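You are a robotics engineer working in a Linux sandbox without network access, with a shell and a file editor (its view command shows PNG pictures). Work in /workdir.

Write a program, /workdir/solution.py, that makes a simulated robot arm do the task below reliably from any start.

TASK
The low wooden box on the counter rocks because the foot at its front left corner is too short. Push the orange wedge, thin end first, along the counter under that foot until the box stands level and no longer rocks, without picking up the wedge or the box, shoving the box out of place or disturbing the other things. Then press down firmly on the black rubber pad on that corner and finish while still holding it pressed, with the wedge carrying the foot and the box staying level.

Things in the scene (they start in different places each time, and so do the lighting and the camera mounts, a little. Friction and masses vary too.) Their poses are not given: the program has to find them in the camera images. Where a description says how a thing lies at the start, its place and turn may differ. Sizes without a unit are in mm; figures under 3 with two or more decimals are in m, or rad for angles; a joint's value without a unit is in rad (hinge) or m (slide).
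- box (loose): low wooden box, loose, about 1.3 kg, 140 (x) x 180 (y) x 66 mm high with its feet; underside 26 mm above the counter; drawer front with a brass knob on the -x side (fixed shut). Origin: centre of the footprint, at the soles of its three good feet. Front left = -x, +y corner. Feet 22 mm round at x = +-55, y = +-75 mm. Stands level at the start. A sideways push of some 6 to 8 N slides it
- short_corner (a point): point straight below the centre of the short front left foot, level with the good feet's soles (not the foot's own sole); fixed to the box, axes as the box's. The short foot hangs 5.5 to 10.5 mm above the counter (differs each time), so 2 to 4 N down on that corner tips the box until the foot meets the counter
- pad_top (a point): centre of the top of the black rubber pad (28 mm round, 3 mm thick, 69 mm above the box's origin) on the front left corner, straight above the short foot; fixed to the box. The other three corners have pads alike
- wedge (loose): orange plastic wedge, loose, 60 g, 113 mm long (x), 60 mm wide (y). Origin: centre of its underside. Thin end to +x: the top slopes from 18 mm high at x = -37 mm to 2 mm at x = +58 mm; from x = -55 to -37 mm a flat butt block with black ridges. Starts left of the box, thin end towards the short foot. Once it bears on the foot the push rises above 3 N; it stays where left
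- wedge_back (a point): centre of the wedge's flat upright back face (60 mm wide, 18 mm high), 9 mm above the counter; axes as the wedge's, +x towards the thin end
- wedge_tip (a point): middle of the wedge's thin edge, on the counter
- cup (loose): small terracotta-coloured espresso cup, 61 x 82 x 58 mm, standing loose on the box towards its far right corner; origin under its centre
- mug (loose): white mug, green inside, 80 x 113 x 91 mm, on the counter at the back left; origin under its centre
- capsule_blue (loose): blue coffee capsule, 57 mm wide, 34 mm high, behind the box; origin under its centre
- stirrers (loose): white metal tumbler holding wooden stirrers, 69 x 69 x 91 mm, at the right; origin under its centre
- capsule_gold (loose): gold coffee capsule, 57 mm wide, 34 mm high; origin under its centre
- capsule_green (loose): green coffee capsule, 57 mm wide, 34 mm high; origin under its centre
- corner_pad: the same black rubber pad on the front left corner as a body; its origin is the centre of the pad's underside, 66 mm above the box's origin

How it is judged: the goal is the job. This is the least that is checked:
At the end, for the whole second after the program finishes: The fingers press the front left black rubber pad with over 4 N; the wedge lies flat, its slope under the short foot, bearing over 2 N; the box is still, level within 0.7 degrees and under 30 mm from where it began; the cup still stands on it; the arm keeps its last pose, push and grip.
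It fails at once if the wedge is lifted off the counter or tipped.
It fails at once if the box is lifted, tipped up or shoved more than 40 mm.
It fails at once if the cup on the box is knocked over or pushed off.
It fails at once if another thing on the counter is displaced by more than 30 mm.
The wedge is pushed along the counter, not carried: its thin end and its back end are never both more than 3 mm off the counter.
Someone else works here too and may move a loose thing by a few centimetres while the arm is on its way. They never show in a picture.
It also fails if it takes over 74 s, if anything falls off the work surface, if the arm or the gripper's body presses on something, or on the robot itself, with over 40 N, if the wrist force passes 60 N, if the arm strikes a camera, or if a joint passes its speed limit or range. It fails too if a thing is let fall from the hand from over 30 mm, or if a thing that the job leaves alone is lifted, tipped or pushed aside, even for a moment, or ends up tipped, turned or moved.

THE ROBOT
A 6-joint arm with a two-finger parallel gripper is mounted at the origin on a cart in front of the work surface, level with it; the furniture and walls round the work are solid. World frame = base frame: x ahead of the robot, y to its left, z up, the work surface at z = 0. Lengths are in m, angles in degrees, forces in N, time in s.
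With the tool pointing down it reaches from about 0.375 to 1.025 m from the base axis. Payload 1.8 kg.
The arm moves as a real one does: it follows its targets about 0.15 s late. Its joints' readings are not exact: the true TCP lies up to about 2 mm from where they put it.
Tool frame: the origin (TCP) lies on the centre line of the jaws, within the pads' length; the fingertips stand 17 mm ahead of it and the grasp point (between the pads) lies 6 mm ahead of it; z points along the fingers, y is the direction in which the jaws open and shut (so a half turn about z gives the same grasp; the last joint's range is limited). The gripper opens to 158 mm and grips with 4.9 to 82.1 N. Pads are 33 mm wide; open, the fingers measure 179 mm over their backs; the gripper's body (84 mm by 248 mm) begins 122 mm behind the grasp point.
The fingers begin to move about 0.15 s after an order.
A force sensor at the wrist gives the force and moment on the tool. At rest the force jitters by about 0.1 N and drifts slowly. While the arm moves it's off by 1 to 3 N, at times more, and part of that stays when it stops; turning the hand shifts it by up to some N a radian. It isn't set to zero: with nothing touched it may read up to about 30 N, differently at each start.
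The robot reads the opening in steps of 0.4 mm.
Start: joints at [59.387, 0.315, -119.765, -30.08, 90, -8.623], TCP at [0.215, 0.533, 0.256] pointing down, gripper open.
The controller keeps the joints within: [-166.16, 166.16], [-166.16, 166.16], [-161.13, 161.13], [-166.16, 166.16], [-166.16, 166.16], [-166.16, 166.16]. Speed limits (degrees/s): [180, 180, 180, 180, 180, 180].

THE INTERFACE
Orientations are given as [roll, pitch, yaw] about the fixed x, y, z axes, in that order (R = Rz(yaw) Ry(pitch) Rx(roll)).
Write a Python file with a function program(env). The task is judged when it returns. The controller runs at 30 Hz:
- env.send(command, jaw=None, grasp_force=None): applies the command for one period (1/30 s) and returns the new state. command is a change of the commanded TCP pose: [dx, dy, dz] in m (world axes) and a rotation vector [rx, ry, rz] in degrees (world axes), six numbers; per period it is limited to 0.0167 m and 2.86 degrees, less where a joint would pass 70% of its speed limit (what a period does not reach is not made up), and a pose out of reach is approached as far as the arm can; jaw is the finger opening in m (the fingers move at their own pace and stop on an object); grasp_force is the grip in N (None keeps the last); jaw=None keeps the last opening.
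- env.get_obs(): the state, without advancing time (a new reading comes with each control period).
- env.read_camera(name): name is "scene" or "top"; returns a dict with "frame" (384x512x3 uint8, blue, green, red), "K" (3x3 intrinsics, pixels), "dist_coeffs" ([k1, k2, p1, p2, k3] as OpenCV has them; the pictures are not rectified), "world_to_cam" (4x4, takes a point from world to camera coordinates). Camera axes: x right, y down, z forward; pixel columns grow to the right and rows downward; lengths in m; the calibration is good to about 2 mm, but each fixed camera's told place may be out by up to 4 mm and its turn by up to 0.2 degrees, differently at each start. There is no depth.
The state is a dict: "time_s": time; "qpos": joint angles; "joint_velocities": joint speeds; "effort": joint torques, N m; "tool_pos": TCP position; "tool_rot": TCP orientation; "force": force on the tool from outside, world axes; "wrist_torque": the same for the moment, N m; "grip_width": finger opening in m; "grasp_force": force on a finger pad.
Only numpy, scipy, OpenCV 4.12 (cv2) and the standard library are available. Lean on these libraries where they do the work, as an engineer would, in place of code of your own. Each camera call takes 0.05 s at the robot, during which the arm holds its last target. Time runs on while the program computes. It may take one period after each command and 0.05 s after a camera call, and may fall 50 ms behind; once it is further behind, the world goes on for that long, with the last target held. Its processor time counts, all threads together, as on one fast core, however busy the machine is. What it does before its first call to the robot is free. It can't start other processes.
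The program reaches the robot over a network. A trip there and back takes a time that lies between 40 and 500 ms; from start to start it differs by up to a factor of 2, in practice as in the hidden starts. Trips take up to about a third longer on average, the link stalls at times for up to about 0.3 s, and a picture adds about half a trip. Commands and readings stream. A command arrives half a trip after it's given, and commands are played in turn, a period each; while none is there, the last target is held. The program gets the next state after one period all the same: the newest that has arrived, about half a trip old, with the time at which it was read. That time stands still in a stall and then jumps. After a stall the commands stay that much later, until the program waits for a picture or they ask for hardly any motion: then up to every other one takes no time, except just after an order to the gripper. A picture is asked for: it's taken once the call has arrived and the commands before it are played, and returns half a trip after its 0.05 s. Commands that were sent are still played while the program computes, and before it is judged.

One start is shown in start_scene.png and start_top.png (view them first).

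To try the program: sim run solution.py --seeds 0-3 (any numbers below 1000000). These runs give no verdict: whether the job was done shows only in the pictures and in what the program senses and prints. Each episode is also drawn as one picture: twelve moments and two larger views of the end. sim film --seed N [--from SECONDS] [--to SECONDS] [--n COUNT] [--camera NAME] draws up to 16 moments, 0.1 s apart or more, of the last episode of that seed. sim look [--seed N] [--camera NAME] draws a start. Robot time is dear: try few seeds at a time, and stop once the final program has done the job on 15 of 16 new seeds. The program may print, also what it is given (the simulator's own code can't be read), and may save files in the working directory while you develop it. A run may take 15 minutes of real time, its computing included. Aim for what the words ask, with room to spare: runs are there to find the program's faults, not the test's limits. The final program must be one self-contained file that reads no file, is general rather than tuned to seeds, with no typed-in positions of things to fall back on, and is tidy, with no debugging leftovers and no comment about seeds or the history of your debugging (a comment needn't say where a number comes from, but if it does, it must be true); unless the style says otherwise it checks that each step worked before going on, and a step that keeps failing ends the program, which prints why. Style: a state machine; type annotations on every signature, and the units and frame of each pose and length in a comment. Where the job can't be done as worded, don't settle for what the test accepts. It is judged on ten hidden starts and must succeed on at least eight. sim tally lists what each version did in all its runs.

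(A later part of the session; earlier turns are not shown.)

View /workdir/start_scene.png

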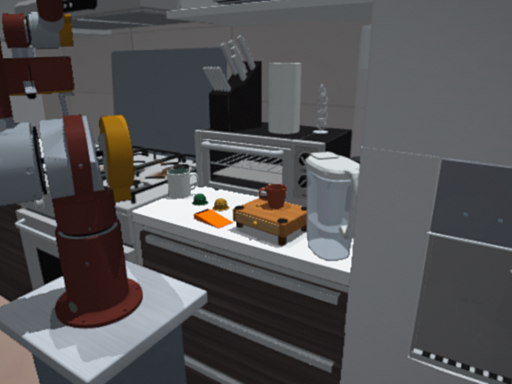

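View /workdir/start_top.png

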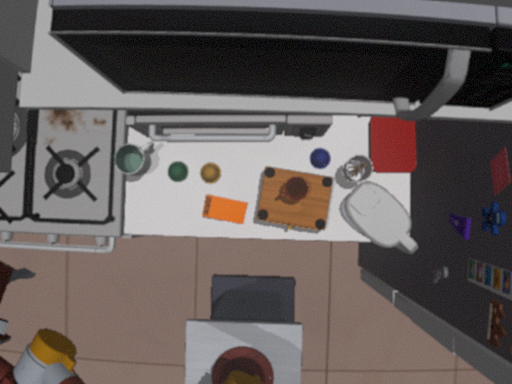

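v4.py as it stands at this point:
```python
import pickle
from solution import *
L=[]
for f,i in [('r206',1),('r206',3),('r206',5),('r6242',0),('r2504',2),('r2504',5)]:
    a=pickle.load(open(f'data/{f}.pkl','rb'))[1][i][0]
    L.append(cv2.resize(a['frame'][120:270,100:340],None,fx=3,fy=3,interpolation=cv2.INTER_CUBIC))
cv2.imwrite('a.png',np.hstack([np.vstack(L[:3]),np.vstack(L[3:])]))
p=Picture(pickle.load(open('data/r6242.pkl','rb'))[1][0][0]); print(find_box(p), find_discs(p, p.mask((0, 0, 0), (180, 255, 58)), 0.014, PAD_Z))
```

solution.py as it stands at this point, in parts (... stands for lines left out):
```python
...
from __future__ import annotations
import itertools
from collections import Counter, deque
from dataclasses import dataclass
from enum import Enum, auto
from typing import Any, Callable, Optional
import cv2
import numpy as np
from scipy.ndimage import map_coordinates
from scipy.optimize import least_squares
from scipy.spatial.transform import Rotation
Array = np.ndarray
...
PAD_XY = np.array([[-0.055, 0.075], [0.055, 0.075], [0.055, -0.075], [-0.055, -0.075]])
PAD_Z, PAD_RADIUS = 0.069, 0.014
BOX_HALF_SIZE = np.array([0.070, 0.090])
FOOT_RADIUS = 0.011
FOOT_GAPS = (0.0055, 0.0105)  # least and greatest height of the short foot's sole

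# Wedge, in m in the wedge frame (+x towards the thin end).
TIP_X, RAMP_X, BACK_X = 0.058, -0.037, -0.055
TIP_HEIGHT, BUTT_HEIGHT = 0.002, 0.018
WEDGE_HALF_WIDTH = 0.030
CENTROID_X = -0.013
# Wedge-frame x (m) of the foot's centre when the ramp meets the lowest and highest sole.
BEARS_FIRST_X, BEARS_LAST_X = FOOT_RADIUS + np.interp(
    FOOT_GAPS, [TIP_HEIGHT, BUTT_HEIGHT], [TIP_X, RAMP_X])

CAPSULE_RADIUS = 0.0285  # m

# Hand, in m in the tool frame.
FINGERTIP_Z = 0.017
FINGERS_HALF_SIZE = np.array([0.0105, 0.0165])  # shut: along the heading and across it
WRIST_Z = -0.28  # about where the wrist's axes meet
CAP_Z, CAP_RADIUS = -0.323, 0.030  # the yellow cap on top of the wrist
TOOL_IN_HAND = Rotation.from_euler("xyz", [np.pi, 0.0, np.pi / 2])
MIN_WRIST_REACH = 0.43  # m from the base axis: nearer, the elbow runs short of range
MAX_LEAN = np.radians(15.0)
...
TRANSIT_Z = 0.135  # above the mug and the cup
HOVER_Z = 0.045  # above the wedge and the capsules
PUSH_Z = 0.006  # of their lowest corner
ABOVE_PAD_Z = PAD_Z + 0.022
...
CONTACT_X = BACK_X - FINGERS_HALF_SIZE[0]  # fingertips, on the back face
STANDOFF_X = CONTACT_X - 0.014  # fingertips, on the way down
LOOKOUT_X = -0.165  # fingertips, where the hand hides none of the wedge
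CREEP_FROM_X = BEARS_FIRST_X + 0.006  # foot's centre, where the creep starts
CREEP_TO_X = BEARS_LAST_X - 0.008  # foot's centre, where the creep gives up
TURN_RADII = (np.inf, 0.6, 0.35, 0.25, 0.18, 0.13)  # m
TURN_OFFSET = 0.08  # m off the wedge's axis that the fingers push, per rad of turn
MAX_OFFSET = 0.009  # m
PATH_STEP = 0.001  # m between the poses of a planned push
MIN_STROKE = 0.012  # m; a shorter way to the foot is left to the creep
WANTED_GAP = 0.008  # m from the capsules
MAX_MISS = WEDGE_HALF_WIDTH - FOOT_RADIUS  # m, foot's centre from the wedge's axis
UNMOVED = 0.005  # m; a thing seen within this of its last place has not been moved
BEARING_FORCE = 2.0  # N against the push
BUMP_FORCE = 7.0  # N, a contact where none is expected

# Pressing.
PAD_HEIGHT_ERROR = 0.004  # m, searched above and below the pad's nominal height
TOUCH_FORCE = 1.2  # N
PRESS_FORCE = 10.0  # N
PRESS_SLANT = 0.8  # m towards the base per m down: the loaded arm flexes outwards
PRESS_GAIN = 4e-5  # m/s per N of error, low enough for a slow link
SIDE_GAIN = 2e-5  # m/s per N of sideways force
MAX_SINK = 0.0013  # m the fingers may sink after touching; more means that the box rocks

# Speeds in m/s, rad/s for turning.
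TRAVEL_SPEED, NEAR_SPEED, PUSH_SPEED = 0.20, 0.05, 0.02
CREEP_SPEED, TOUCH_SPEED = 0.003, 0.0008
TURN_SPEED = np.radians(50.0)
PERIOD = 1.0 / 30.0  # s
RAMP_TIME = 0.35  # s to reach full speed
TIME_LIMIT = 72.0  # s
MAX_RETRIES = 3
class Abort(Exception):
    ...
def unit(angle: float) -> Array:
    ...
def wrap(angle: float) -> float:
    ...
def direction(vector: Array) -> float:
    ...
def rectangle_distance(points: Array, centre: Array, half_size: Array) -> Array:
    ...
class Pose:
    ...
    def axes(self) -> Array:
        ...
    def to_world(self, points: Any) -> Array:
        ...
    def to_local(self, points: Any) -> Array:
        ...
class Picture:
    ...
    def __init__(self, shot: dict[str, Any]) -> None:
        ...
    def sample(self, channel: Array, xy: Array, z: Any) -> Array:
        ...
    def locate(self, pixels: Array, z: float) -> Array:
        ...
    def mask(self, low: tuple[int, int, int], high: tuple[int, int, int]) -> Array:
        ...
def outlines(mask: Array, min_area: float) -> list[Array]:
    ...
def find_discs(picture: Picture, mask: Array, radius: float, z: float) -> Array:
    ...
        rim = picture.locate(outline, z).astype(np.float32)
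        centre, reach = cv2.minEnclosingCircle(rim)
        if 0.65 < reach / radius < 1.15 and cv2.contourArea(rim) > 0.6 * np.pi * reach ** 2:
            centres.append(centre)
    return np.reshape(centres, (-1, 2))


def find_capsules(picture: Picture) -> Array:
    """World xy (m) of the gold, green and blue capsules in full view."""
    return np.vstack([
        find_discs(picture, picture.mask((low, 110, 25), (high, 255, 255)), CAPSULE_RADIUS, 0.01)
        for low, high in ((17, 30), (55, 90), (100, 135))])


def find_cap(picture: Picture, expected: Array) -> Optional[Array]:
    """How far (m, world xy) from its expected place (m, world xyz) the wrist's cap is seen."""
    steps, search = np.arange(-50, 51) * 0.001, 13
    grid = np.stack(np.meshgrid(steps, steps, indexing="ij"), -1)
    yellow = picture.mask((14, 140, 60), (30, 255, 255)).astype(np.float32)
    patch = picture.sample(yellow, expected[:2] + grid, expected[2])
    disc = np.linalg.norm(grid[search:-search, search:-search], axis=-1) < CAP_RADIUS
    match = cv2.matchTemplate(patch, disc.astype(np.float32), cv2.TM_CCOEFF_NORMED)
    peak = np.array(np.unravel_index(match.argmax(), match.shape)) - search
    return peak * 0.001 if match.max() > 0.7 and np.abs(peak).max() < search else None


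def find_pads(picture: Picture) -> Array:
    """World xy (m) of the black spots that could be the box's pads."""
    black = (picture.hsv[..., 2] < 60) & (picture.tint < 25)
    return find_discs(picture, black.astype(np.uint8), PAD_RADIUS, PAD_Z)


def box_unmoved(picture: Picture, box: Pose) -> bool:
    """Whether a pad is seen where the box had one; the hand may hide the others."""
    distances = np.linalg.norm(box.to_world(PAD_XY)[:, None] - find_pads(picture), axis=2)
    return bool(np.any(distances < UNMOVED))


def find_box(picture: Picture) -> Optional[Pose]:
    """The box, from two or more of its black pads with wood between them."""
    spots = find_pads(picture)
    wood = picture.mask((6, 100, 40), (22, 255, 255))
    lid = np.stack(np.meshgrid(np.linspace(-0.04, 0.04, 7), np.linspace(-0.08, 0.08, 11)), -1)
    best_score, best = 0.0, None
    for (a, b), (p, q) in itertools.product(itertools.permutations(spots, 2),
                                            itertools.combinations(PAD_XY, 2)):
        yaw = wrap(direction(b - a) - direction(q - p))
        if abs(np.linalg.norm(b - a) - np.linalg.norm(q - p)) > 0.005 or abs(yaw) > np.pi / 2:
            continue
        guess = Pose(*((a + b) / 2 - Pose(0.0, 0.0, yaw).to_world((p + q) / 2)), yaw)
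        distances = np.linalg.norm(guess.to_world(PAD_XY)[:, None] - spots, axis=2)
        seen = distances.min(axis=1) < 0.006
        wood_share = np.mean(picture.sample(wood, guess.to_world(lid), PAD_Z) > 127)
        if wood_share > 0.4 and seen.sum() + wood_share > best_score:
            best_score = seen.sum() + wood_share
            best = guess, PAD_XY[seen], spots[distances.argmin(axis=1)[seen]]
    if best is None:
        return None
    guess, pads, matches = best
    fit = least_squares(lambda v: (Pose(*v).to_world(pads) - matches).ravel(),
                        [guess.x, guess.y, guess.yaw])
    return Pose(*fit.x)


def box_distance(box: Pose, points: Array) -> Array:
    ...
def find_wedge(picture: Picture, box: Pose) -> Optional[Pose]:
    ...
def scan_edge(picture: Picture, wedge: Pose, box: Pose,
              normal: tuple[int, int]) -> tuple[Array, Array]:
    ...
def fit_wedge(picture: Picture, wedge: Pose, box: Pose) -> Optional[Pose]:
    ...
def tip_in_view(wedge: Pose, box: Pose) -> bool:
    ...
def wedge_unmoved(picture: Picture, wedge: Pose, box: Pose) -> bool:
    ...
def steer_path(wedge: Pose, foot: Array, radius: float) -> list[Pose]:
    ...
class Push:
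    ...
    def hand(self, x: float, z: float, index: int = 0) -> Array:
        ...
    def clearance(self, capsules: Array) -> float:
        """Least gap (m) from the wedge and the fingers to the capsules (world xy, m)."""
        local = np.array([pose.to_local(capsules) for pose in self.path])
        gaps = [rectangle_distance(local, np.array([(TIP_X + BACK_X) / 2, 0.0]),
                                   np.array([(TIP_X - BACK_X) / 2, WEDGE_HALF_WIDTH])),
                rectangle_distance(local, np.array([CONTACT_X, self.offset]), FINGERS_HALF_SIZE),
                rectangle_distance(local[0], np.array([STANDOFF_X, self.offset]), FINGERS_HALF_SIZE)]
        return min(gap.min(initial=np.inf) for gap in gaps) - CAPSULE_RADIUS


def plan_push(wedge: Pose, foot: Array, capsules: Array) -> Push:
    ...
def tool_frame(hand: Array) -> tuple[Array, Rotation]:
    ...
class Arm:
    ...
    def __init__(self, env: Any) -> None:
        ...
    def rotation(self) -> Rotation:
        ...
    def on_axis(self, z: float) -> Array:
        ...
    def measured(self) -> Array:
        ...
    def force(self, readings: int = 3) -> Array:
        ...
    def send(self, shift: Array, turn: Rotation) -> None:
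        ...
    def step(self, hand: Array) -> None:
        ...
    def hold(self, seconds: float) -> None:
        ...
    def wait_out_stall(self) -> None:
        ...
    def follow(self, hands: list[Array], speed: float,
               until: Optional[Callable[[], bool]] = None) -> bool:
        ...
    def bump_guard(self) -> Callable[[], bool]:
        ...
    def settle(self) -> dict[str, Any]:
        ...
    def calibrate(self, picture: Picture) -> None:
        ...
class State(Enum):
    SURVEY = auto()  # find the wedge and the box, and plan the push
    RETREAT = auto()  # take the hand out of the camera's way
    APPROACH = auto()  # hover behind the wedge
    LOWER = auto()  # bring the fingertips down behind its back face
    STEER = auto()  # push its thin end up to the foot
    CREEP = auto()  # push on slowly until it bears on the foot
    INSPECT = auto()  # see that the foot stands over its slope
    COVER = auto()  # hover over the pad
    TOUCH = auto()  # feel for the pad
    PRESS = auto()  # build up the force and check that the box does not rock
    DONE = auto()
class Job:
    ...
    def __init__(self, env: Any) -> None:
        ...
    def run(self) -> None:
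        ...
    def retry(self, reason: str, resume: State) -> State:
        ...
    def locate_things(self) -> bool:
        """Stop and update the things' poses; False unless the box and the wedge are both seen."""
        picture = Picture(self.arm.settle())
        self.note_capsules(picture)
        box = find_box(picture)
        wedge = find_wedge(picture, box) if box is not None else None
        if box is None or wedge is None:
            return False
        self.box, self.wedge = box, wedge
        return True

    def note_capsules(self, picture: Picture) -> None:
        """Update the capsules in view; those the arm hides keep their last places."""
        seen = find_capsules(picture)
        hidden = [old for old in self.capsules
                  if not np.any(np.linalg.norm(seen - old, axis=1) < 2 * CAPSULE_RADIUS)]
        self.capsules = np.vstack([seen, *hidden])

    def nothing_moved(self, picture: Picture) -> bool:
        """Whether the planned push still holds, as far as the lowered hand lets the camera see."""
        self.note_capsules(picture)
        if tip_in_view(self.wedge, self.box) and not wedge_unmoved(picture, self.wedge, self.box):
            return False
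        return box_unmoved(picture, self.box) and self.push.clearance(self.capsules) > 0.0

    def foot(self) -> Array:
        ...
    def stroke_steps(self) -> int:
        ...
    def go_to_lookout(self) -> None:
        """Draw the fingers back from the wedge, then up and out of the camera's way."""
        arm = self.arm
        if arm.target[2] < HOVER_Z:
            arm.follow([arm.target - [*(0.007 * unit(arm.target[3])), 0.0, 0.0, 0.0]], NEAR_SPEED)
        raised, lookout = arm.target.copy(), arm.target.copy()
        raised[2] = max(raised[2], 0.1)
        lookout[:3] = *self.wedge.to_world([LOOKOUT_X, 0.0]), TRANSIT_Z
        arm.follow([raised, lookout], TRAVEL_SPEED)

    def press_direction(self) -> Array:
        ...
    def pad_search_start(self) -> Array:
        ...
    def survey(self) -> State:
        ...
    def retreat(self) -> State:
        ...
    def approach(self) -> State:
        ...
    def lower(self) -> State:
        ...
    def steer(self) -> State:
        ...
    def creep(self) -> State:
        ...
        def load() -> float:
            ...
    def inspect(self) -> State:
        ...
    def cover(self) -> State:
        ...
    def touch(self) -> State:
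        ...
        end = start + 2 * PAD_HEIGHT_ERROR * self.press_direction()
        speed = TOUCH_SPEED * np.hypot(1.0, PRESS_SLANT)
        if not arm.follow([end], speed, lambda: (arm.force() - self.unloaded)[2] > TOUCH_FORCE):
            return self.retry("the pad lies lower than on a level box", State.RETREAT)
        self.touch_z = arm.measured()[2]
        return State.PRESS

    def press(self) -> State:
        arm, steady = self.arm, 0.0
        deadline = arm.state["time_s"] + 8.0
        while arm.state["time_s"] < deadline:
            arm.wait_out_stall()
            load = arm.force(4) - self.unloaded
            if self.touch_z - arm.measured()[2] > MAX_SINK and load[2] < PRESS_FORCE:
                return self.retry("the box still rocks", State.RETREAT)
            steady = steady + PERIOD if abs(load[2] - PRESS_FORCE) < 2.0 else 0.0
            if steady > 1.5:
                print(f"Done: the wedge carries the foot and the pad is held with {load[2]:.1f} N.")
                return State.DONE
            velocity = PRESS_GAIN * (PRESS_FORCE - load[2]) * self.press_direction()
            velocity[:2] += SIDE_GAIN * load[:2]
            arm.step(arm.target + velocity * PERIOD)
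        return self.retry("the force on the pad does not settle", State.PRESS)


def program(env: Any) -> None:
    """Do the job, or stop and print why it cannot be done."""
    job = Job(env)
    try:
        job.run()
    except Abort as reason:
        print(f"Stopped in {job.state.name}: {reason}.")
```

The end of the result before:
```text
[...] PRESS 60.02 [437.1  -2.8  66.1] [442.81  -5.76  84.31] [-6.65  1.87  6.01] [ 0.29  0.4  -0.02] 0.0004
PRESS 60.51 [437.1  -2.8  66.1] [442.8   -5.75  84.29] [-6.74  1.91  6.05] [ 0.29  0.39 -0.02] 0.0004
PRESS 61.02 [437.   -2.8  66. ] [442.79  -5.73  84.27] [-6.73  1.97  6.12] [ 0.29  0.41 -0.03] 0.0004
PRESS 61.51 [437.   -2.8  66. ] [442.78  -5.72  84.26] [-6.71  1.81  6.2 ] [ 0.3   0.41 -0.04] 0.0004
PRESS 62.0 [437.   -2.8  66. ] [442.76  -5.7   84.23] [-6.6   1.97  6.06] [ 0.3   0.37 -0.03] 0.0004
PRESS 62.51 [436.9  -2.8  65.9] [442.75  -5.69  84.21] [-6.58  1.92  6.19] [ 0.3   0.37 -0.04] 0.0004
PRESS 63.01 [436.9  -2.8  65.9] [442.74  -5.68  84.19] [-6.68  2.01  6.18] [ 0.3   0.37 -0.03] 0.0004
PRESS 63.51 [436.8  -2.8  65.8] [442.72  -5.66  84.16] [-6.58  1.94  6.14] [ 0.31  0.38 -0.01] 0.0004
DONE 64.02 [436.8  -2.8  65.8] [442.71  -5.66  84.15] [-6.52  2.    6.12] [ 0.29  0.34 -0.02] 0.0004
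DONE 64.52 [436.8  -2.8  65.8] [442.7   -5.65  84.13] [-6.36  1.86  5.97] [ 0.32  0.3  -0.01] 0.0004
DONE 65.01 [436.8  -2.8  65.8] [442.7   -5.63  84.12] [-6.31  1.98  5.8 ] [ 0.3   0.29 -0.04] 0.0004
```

```bash
cd /workdir; cat > edit2.py <<'E'
s=open('solution.py').read()
def between(a,b,new):
    global s
    i=s.index(a); j=s.index(b,i); s=s[:i]+new+s[j:]
def rep(a,b):
    global s
    assert s.count(a)==1,a; s=s.replace(a,b)
between('PRESS_FORCE =','\n# Speeds','''PRESS_FORCE, PRESS_TOLERANCE = 10.0, 2.5  # N
PRESS_SLANT = 1.0  # m towards the base per m down: the loaded arm flexes outwards
PRESS_STIFFNESS = 11e3  # N per m of descent, roughly
MAX_SINK = 0.0009  # m the fingers may sink after touching; more means that the box rocks
''')
between('    def press(self)','\n\ndef program','''    def press(self) -> State:
        arm = self.arm
        for _ in range(5):
            arm.settle()
            load = (arm.force(6) - self.unloaded)[2]
            if self.touch_z - arm.measured()[2] > MAX_SINK:
                return self.retry("the box still rocks", State.RETREAT)
            if abs(load - PRESS_FORCE) < PRESS_TOLERANCE:
                print(f"Done: the wedge carries the foot and the pad is held with {load:.1f} N.")
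                return State.DONE
            descent = (PRESS_FORCE - load) / PRESS_STIFFNESS
            arm.follow([arm.target + descent * self.press_direction()], CREEP_SPEED)
        return self.retry("the force on the pad does not settle", State.RETREAT)
''')
rep('''            arm.follow([arm.target - [*(0.007 * unit(arm.target[3])), 0.0, 0.0, 0.0]], NEAR_SPEED)
''','''            arm.follow([arm.target - [*(0.009 * unit(arm.target[3])), 0.0, 0.0, 0.0]], NEAR_SPEED)
            arm.hold(0.2)
''')
open('solution.py','w').write(s)
E
python3 edit2.py; cat solution.py dev_tail.py > dev.py; sim run dev.py --seeds 5-10
```

```text
seed 5: ran (46.68 s, 0.05 s of it while the program computed)
  peaks (forces smoothed over 0.04 s; joint_speed as a share of its limit): {'wrist_N': 8.31, 'joint_speed': 0.27}
  printed:
      0.8 SURVEY  1 cam0.38 W 475.6 70.1 -108.9 B 489.9 -117.3 -11.3 foot [105.6   9.8] shift [0. 0.] 
          plan turn 6.6 R 0.60 off -9.0 lean 7.9 clr 39
     13.7 SURVEY  1 cam0.38 W 462.7 20.9 -104.1 B 489.9 -117.2 -11.2 foot [55.2  1.3] shift [0. 1.] vs expected [-0.1  0.4] -0.1
          plan turn 0.0 R 100.00 off 0.0 lean 8.1 clr 62
     28.4 INSPECT 1 cam0.39 W 459.0 8.5 -104.3 B 489.8 -117.8 -10.6 foot [43.6  1.2] shift [0. 1.] vs expected [ 0.2 -0.5] -0.3
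    Done: the wedge carries the foot and the pad is held with 8.1 N.
    touch z 68.3 sink 0.41 load [-1.2  2.   8.1] peak 8.2 t 43.3
    creep end [ 0.3  3.3 -0.9] shift [0. 2.] q3min -149
    after 1.5 s [-0.9  1.9  7.5]
    /workdir/data/r1211.pkl
seed 6: ran (4.8 s)
  peaks (forces smoothed over 0.04 s; joint_speed as a share of its limit): {'wrist_N': 0.27, 'joint_speed': 0.0}
  printed:
    SURVEY: cannot see both the wedge and the box; going on from SURVEY
    SURVEY: cannot see both the wedge and the box; going on from SURVEY
    SURVEY: cannot see both the wedge and the box; going on from SURVEY
    ABORT SURVEY cannot see both the wedge and the box
    /workdir/data/r2766.pkl
seed 7: ran (14.03 s, 0.06 s of it while the program computed)
  peaks (forces smoothed over 0.04 s; joint_speed as a share of its limit): {'wrist_N': 2.32, 'joint_speed': 0.23}
  printed:
      0.7 SURVEY  1 cam0.26 W 490.3 140.1 -96.7 B 493.1 -29.4 -12.0 foot [ 88.3 -25.2] shift [0. 0.] 
          plan turn -17.0 R 0.13 off 9.0 lean 14.5 clr 36
     12.6 SURVEY  1 cam0.31 W 476.9 105.6 -113.0 B 493.4 -29.9 -12.0 foot [55.2 -0.2] shift [-1.  2.] vs expected [-0.1 -0.3] 0.0
    ABORT SURVEY there is no free path that steers the wedge under the foot
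    /workdir/data/r1484.pkl
seed 8: ran (39.11 s, 0.05 s of it while the program computed)
  peaks (forces smoothed over 0.04 s; joint_speed as a share of its limit): {'wrist_N': 4.0, 'joint_speed': 0.27}
  printed:
      0.8 SURVEY  1 cam0.32 W 437.3 222.7 -100.1 B 476.9 36.8 -3.4 foot [108.    8.1] shift [0. 0.] 
          plan turn 4.8 R 0.60 off -6.7 lean 8.9 clr 38
     12.9 SURVEY  1 cam0.34 W 431.3 169.0 -94.5 B 476.4 37.0 -3.5 foot [54.1 -0.9] shift [-1.  1.] vs expected [-0.  -0.1] 0.7
          plan turn 0.0 R 100.00 off 0.0 lean 8.8 clr 42
     35.0 INSPECT 0 cam0.32 W 428.5 133.8 -94.5 B 476.4 37.0 -3.5 foot [18.8 -0.9] shift [-1.  0.] vs expected [0. 0.] 0.0
    INSPECT: cannot see both the wedge and the box; going on from INSPECT
     35.8 INSPECT 0 cam0.32 W 428.5 133.8 -94.5 B 476.4 37.0 -3.5 foot [18.8 -0.9] shift [-1.  0.] vs expected [0. 0.] 0.0
    INSPECT: cannot see both the wedge and the box; going on from INSPECT
     36.7 INSPECT 0 cam0.32 W 428.5 133.8 -94.5 B 476.4 37.0 -3.5 foot [18.8 -0.9] shift [-1.  0.] vs expected [0. 0.] 0.0
    INSPECT: cannot see both the wedge and the box; going on from INSPECT
     37.6 INSPECT 0 cam0.32 W 428.5 133.8 -94.5 B 476.4 37.0 -3.5 foot [18.8 -0.9] shift [-1.  0.] vs expected [0. 0.] 0.0
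    ABORT INSPECT cannot see both the wedge and the box
    /workdir/data/r110.pkl
seed 9: ran (8.36 s, 0.05 s of it while the program computed)
  peaks (forces smoothed over 0.04 s; joint_speed as a share of its limit): {'wrist_N': 2.45, 'joint_speed': 0.22}
  printed:
      0.8 SURVEY  1 cam0.33 W 455.4 94.0 -101.7 B 479.5 -107.7 -3.4 foot [126.3  -0.7] shift [0. 0.] 
          plan turn 0.0 R 100.00 off 0.0 lean 3.6 clr 46
    APPROACH: something has been moved; going on from RETREAT
      6.9 SURVEY  1 cam0.32 W 455.4 94.0 -101.7 B 479.5 -107.7 -3.4 foot [126.2  -0.7] shift [5. 3.] vs expected [ 0.1 -0. ] 0.0
    ABORT SURVEY there is no free path that steers the wedge under the foot
    /workdir/data/r2759.pkl
seed 10: ran (4.79 s)
  peaks (forces smoothed over 0.04 s; joint_speed as a share of its limit): {'wrist_N': 0.27, 'joint_speed': 0.0}
  printed:
    SURVEY: cannot see both the wedge and the box; going on from SURVEY
    SURVEY: cannot see both the wedge and the box; going on from SURVEY
    SURVEY: cannot see both the wedge and the box; going on from SURVEY
    ABORT SURVEY cannot see both the wedge and the box
    /workdir/data/r1784.pkl
seed 5 drawn, picture: /workdir/pics/film_17_5.png
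seed 6 drawn, picture: /workdir/pics/film_17_6.png
seed 7 drawn, picture: /workdir/pics/film_17_7.png
seed 8 drawn, picture: /workdir/pics/film_17_8.png
seed 9 drawn, picture: /workdir/pics/film_17_9.png
seed 10 drawn, picture: /workdir/pics/film_17_10.png
6 run
```

```bash
cd /workdir; cat > v4.py <<'E'
import pickle,sys
from solution import *
np.set_printoptions(suppress=True,precision=3)
L=[]
for f,i in [('r2766',0),('r1784',0),('r1484',-1),('r110',-1),('r2759',1),('r2759',-1)]:
    a=pickle.load(open(f'data/{f}.pkl','rb'))[1][i][0]
    L.append(cv2.resize(a['frame'][120:270,90:370],None,fx=3,fy=3,interpolation=cv2.INTER_CUBIC))
    p=Picture(a); b=find_box(p); print(f,b,b and find_wedge(p,b),'\npads',find_pads(p).tolist(),'\ncaps',find_capsules(p).round(3).tolist())
cv2.imwrite('a.png',np.hstack([np.vstack(L[:3]),np.vstack(L[3:])]))
E
python3 v4.py
```

View /workdir/a.png

```text
r2766 None None 
pads [[0.5069445371627808, 0.43708276748657227], [0.42238643765449524, -0.1361691653728485], [0.1899508684873581, -0.6788102388381958]] 
caps [[0.598, 0.193]]
r1784 None None 
pads [[0.5148273706436157, -0.17468373477458954], [0.16949865221977234, -0.6750533580780029]] 
caps [[0.589, 0.186], [0.606, -0.2]]
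r1484 Pose(x=np.float64(0.493397049607934), y=np.float64(-0.029933859593905324), yaw=np.float64(-0.20933706684223705)) Pose(x=np.float64(0.476931050595682), y=np.float64(0.10564431765129523), yaw=np.float64(-1.972573030330857)) 
pads [[0.4242230951786041, -0.09175998717546463], [0.5314695835113525, -0.11479581892490387], [0.5629484057426453, 0.03197844326496124], [0.17726999521255493, -0.7011780738830566], [0.4549471139907837, 0.05484192445874214]] 
caps [[0.593, 0.198], [0.472, 0.093], [0.592, 0.112], [0.598, -0.186]]
r110 Pose(x=np.float64(0.47724073380231996), y=np.float64(0.03602340538054705), yaw=np.float64(-0.05021464249158657)) None 
pads [[0.5283366441726685, -0.04191071540117264], [0.4264911711215973, 0.11455699801445007], [0.5349954962730408, 0.10774244368076324], [0.4191396236419678, -0.03629510477185249]] 
caps [[0.583, 0.166], [0.535, 0.221], [0.604, -0.19]]
r2759 Pose(x=np.float64(0.4795144349336639), y=np.float64(-0.10765667352825385), yaw=np.float64(-0.05947611040878102)) Pose(x=np.float64(0.23458233292207897), y=np.float64(0.052378682009754554), yaw=np.float64(0.22787042318598782)) 
pads [[0.4202687442302704, -0.17956960201263428], [0.5294027924537659, -0.18560633063316345], [0.42918768525123596, -0.029810331761837006], [0.5391985177993774, -0.03564042970538139]] 
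caps [[0.594, 0.095], [0.448, 0.059], [0.565, 0.181], [0.601, -0.172]]
r2759 Pose(x=np.float64(0.47951360791921616), y=np.float64(-0.10765681276097876), yaw=np.float64(-0.059467826272819165)) Pose(x=np.float64(0.4553643511119013), y=np.float64(0.09395379749289842), yaw=np.float64(-1.7750457047416095)) 
pads [[0.4202687442302704, -0.17956960201263428], [0.5294027924537659, -0.18560633063316345], [0.4291843771934509, -0.029810888692736626], [0.5391985177993774, -0.03564042970538139]] 
caps [[0.593, 0.094], [0.565, 0.181], [0.601, -0.172]]
```

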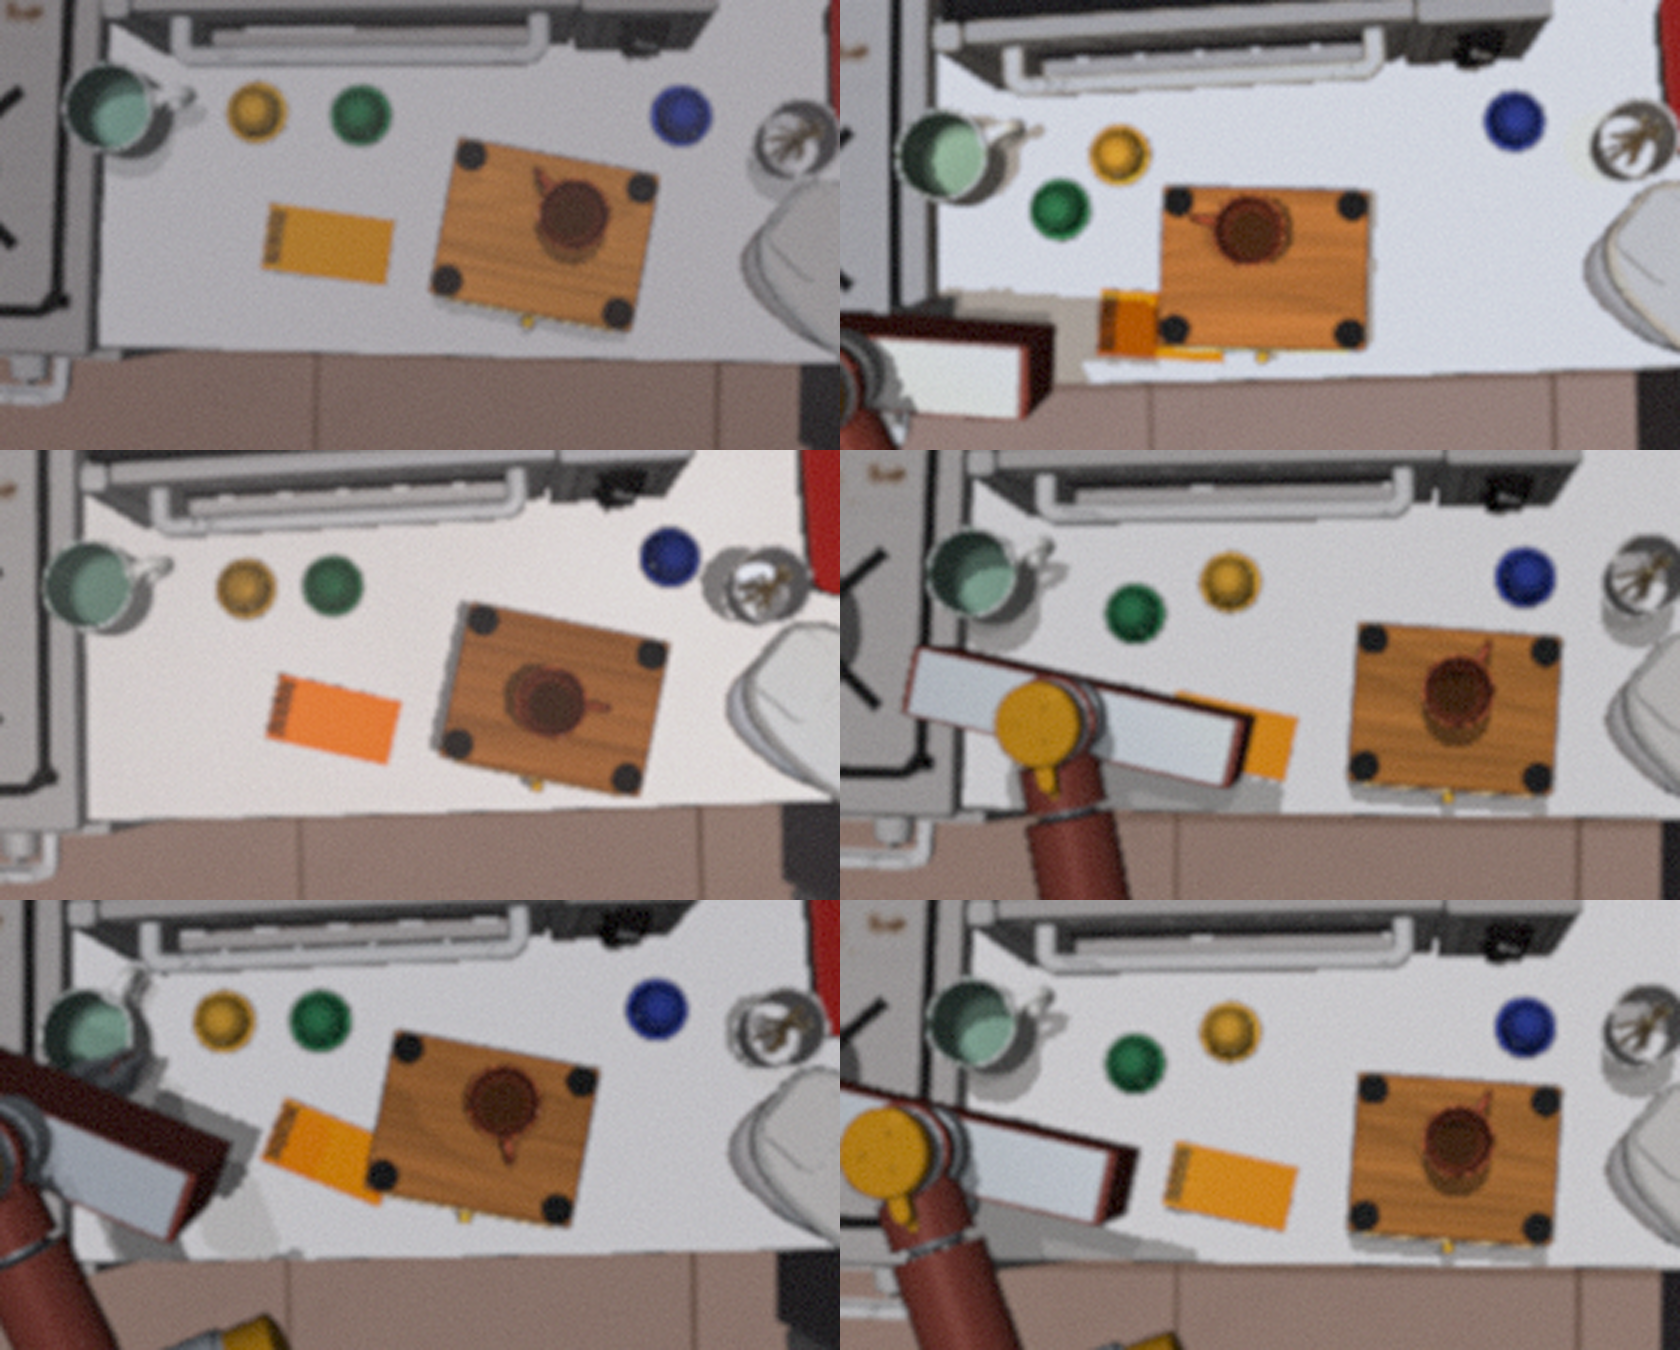

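```bash
cd /workdir; time sim look --seed 6 --camera top; python3 - <<'E'
import cv2,glob,pickle,numpy as np,os
f=max(glob.glob('pics/*'),key=os.path.getmtime); im=cv2.imread(f); print(f,im.shape)
a=pickle.load(open('data/r2766.pkl','rb'))[1][0][0]['frame']
if im.shape==a.shape: print(np.abs(im.astype(int)-a).mean())
for f in sorted(glob.glob('data/r*.pkl')):
    a=pickle.load(open(f,'rb'))[1][0][0]['frame']; a=cv2.GaussianBlur(a,(3,3),.6)
    print(f,np.percentile(a.reshape(-1,3),[0.5,2,96],axis=0).tolist())
E
sim tally
```

```text
picture: /workdir/pics/look_1.png
pics/look_1.png (384, 512, 3)
3.7819654676649304
data/r110.pkl [[3.0, 3.0, 3.0], [5.0, 5.0, 6.0], [215.0, 205.0, 201.0]]
data/r1211.pkl [[3.0, 3.0, 3.0], [5.0, 5.0, 5.0], [207.0, 199.0, 197.0]]
data/r1484.pkl [[2.0, 2.0, 2.0], [4.0, 4.0, 4.0], [181.0, 177.0, 178.0]]
data/r1784.pkl [[6.0, 5.0, 5.0], [9.0, 9.0, 9.0], [209.0, 208.0, 216.0]]
data/r206.pkl [[2.0, 3.0, 3.0], [4.0, 5.0, 5.0], [199.0, 201.0, 205.0]]
data/r2504.pkl [[4.0, 4.0, 4.0], [7.0, 6.0, 7.0], [205.0, 201.0, 204.0]]
data/r2759.pkl [[3.0, 3.0, 3.0], [4.0, 4.0, 5.0], [193.0, 190.0, 191.0]]
data/r2762.pkl [[4.0, 4.0, 5.0], [7.0, 7.0, 8.0], [196.0, 195.0, 199.0]]
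data/r2766.pkl [[4.0, 3.0, 3.0], [6.0, 6.0, 6.0], [174.0, 168.0, 171.0]]
data/r6242.pkl [[4.0, 3.0, 4.0], [6.0, 6.0, 6.0], [219.0, 213.0, 211.0]]
version 1, probe.py: 4 runs, on seeds 0-3; peak wrist force 0 N, highest fall 0 mm, largest shift of a thing to be left alone 0 mm
version 2, exp.py: 1 runs, on seeds 1; peak wrist force 19 N, highest fall 0 mm, largest shift of a thing to be left alone 1 mm
version 3, dev.py: 3 runs, on seeds 2-4; peak wrist force 41 N, highest fall 0 mm, largest shift of a thing to be left alone 0 mm
version 4, dev.py: 3 runs, on seeds 0,2,4; peak wrist force 9 N, highest fall 0 mm, largest shift of a thing to be left alone 1 mm
version 5, dev.py: 6 runs, on seeds 5-10; peak wrist force 8 N, highest fall 0 mm, largest shift of a thing to be left alone 1 mm
The program as it stands hasn't run.

real	0m1.569s
user	0m0.043s
sys	0m0.012s
```

```bash
cd /workdir; mkdir -p looks; for s in $(seq 100 179); do f=$(sim look --seed $s --camera top | sed 's/picture: //'); mv $f looks/$s.png; done; ls looks | wc -l
cat > edit3.py <<'E'
s=open('solution.py').read()
def between(a,b,new):
    global s
    i=s.index(a); j=s.index(b,i); s=s[:i]+new+s[j:]
def rep(a,b):
    global s
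    assert s.count(a)==1,a; s=s.replace(a,b)
between('def find_capsules','def find_cap(','''def find_capsules(picture: Picture, wedge: Pose) -> Array:
    """World xy (m) of the gold, green and blue capsules in full view."""
    discs = np.vstack([
        find_discs(picture, picture.mask((low, 75, 25), (high, 255, 255)), CAPSULE_RADIUS, 0.01)
        for low, high in ((15, 30), (55, 90), (100, 135))])
    # In bright light a part of the wedge can pass for the gold capsule.
    return discs[rectangle_distance(wedge.to_local(discs), WEDGE_MIDDLE, WEDGE_HALF_SIZE) > 0.01]


''')
between('    black = (picture','\n\ndef box_unmoved','''    pads: list[Array] = []
    for darkest in (50, 65, 80, 95, 110):  # their shade varies with the sheen on them
        black = (picture.hsv[..., 2] < darkest) & (picture.tint < 25)
        pads += [spot for spot in find_discs(picture, black.astype(np.uint8), PAD_RADIUS, PAD_Z)
                 if all(np.linalg.norm(spot - pad) > PAD_RADIUS for pad in pads)]
    return np.reshape(pads, (-1, 2))
''')
rep('CENTROID_X = -0.013\n','''WEDGE_MIDDLE = np.array([(TIP_X + BACK_X) / 2, 0.0])
WEDGE_HALF_SIZE = np.array([(TIP_X - BACK_X) / 2, WEDGE_HALF_WIDTH])
CENTROID_X = -0.013
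''')
rep('''rectangle_distance(local, np.array([(TIP_X + BACK_X) / 2, 0.0]),
                                   np.array([(TIP_X - BACK_X) / 2, WEDGE_HALF_WIDTH])),''','rectangle_distance(local, WEDGE_MIDDLE, WEDGE_HALF_SIZE),')
rep('''        self.note_capsules(picture)
        box = find_box''','''        box = find_box''')
rep('''        self.box, self.wedge = box, wedge
''','''        self.box, self.wedge = box, wedge
        self.note_capsules(picture)
''')
rep('find_capsules(picture)\n','find_capsules(picture, self.wedge)\n')
rep('(6, 100, 40)','(6, 80, 40)')
open('solution.py','w').write(s)
E
python3 edit3.py
cat > v6.py <<'E'
import pickle,glob,time
from solution import *
np.set_printoptions(suppress=True,precision=1,linewidth=200)
ref=pickle.load(open('data/r2504.pkl','rb'))[1][0][0]
R=[]
for f in sorted(glob.glob('looks/*.png')):
    t=time.time(); p=Picture(dict(ref,frame=cv2.imread(f))); b=find_box(p); w=b and find_wedge(p,b)
    if not w: print(f,'FAIL',b); continue
    c=find_capsules(p,w); ft=b.to_world(PAD_XY[0]); n=(np.linalg.norm(b.to_world(PAD_XY)[:,None]-find_pads(p),axis=2).min(1)<.004).sum()
    try: q=plan_push(w,ft,c); clr=q.clearance(c)*1e3; miss=q.path[-9].to_local(ft)[1]*1e3
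    except Abort as e: print(f,e); clr=miss=np.nan
    R.append([w.x*1e3,w.y*1e3,np.degrees(w.yaw),np.degrees(b.yaw),*(w.to_local(ft)*1e3),n,len(c),clr,miss,wedge_unmoved(p,w,b),tip_in_view(w,b),(time.time()-t)*1e3])
    if n<4 or len(c)!=3 or clr<10: print(f,np.array(R[-1]))
print(np.nanpercentile(R,[0,5,50,95,100],axis=0))
E
python3 v6.py
python3 - <<'E'
import pickle,solution as S,numpy as np,cv2
p=S.Picture(pickle.load(open('data/r110.pkl','rb'))[1][-1][0]); b=S.find_box(p)
of=S.fit_wedge
def f(p,w,b):
    print(w,[len(S.scan_edge(p,w,b,n)[0]) for n in ((0, 1), (0, -1), (1, 0), (-1, 0))]); return of(p,w,b)
S.fit_wedge=f; print(S.find_wedge(p,b))
w=S.Pose(.4285,.1338,np.radians(-94.5)); print(f(p,w,b))
E
```

```text
80
looks/100.png [ 493.2  109.2 -102.8  -16.   122.8  -14.5    4.     2.    36.4    0.     1.     1.   176.4]
looks/102.png [461.5 135.4 -91.1 -10.  122.7 -26.7   4.    2.   62.7   0.    1.    1.  691.7]
looks/108.png there is no free path that steers the wedge under the foot
looks/116.png [436.3 172.7 -96.3  -3.1 105.2  -2.2   4.    2.   53.1  -0.    1.    1.  173.8]
looks/121.png [ 445.4  188.3 -102.2   -6.8  110.4   -3.1    4.     2.    79.    -0.     1.     1.   151.8]
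looks/122.png [512.2 107.3 -94.8 -11.6 122.4 -20.9   4.    2.   11.8   0.    1.    1.  166.1]
looks/124.png there is no free path that steers the wedge under the foot
looks/125.png [ 538.9   65.  -107.5  -14.5  121.3   -9.     4.     2.    45.5    0.     1.     1.   180.3]
looks/133.png [442.5 143.1 -95.1  -6.2 125.2  -2.4   4.    2.   44.7  -0.    1.    1.  407.3]
looks/135.png [461.  151.9 -85.5  -1.8 126.3 -14.    4.    2.   76.4   0.    1.    1.  118. ]
looks/137.png [ 447.3  118.3 -103.    -5.4  114.4    9.5    4.     3.     6.2    0.     1.     1.   174. ]
looks/138.png [475.3 133.9 -99.3  -2.1 117.9   6.6   4.    2.   28.7   0.    1.    1.  124.5]
looks/140.png there is no free path that steers the wedge under the foot
looks/143.png [480.9 131.1 -96.   -5.5 104.6 -15.8   4.    2.   36.8   0.    1.    1.  338.7]
looks/146.png [ 452.7  157.4 -106.6   -9.6   93.3   12.2    4.     2.    34.2   -0.     1.     1.   436.8]
looks/151.png [479.1  94.8 -96.9  -5.4  90.7  -4.1   4.    2.   29.9  -0.    1.    1.  130.3]
looks/158.png [ 473.9  136.9 -104.8   -8.6  105.4   -5.6    4.     2.    42.8   -0.     1.     1.   101.8]
looks/165.png [462.  141.7 -83.9  -2.1  95.  -11.6   4.    2.   74.9   0.    1.    1.   97.3]
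looks/169.png [461.6 134.8 -92.7  -5.9 123.7  -5.6   4.    2.    5.8  -0.    1.    1.  121. ]
looks/171.png [475.4 121.2 -94.1 -10.5 105.2 -19.8   4.    2.   29.4   0.    1.    1.  248.3]
looks/173.png [475.  158.7 -92.1  -8.8 118.4 -23.6   4.    2.   32.2  -0.    1.    1.  167.5]
looks/177.png [ 453.3  157.7 -103.9   -8.   119.1   13.2    4.     2.    56.6    0.     1.     1.   215.6]
[[ 404.3   47.7 -111.9  -16.7   90.7  -34.     4.     2.     5.8   -1.2    1.     1.    94.8]
 [ 416.2   75.8 -108.7  -14.9   93.3  -26.7    4.     2.    22.8   -0.     1.     1.    97.2]
 [ 461.7  135.1  -99.4   -8.6  114.1   -4.6    4.     3.    39.9    0.     1.     1.   184.5]
 [ 493.2  194.7  -86.9   -2.   128.9   12.3    4.     3.    77.     0.     1.     1.   512.4]
 [ 538.9  205.5  -83.9   -0.1  130.2   15.1    4.     3.   100.6    1.7    1.     1.   691.7]]
Pose(x=np.float64(0.19834442740596211), y=np.float64(0.1724692688196673), yaw=np.float64(0.44313236194696354)) [15, 0, 0, 0]
Pose(x=np.float64(0.43236355737427035), y=np.float64(0.19790717045132306), yaw=np.float64(-1.5924442311897693)) [11, 11, 0, 0]
Pose(x=np.float64(0.6053180207667491), y=np.float64(0.18898663508597313), yaw=np.float64(-2.3781298828268915)) [9, 8, 8, 0]
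None
Pose(x=0.4285, y=0.1338, yaw=np.float64(-1.6493361431346414)) [7, 8, 0, 10]
Pose(x=np.float64(0.4287310444651551), y=np.float64(0.1344144196212748), yaw=np.float64(-1.6502422297567552))
```

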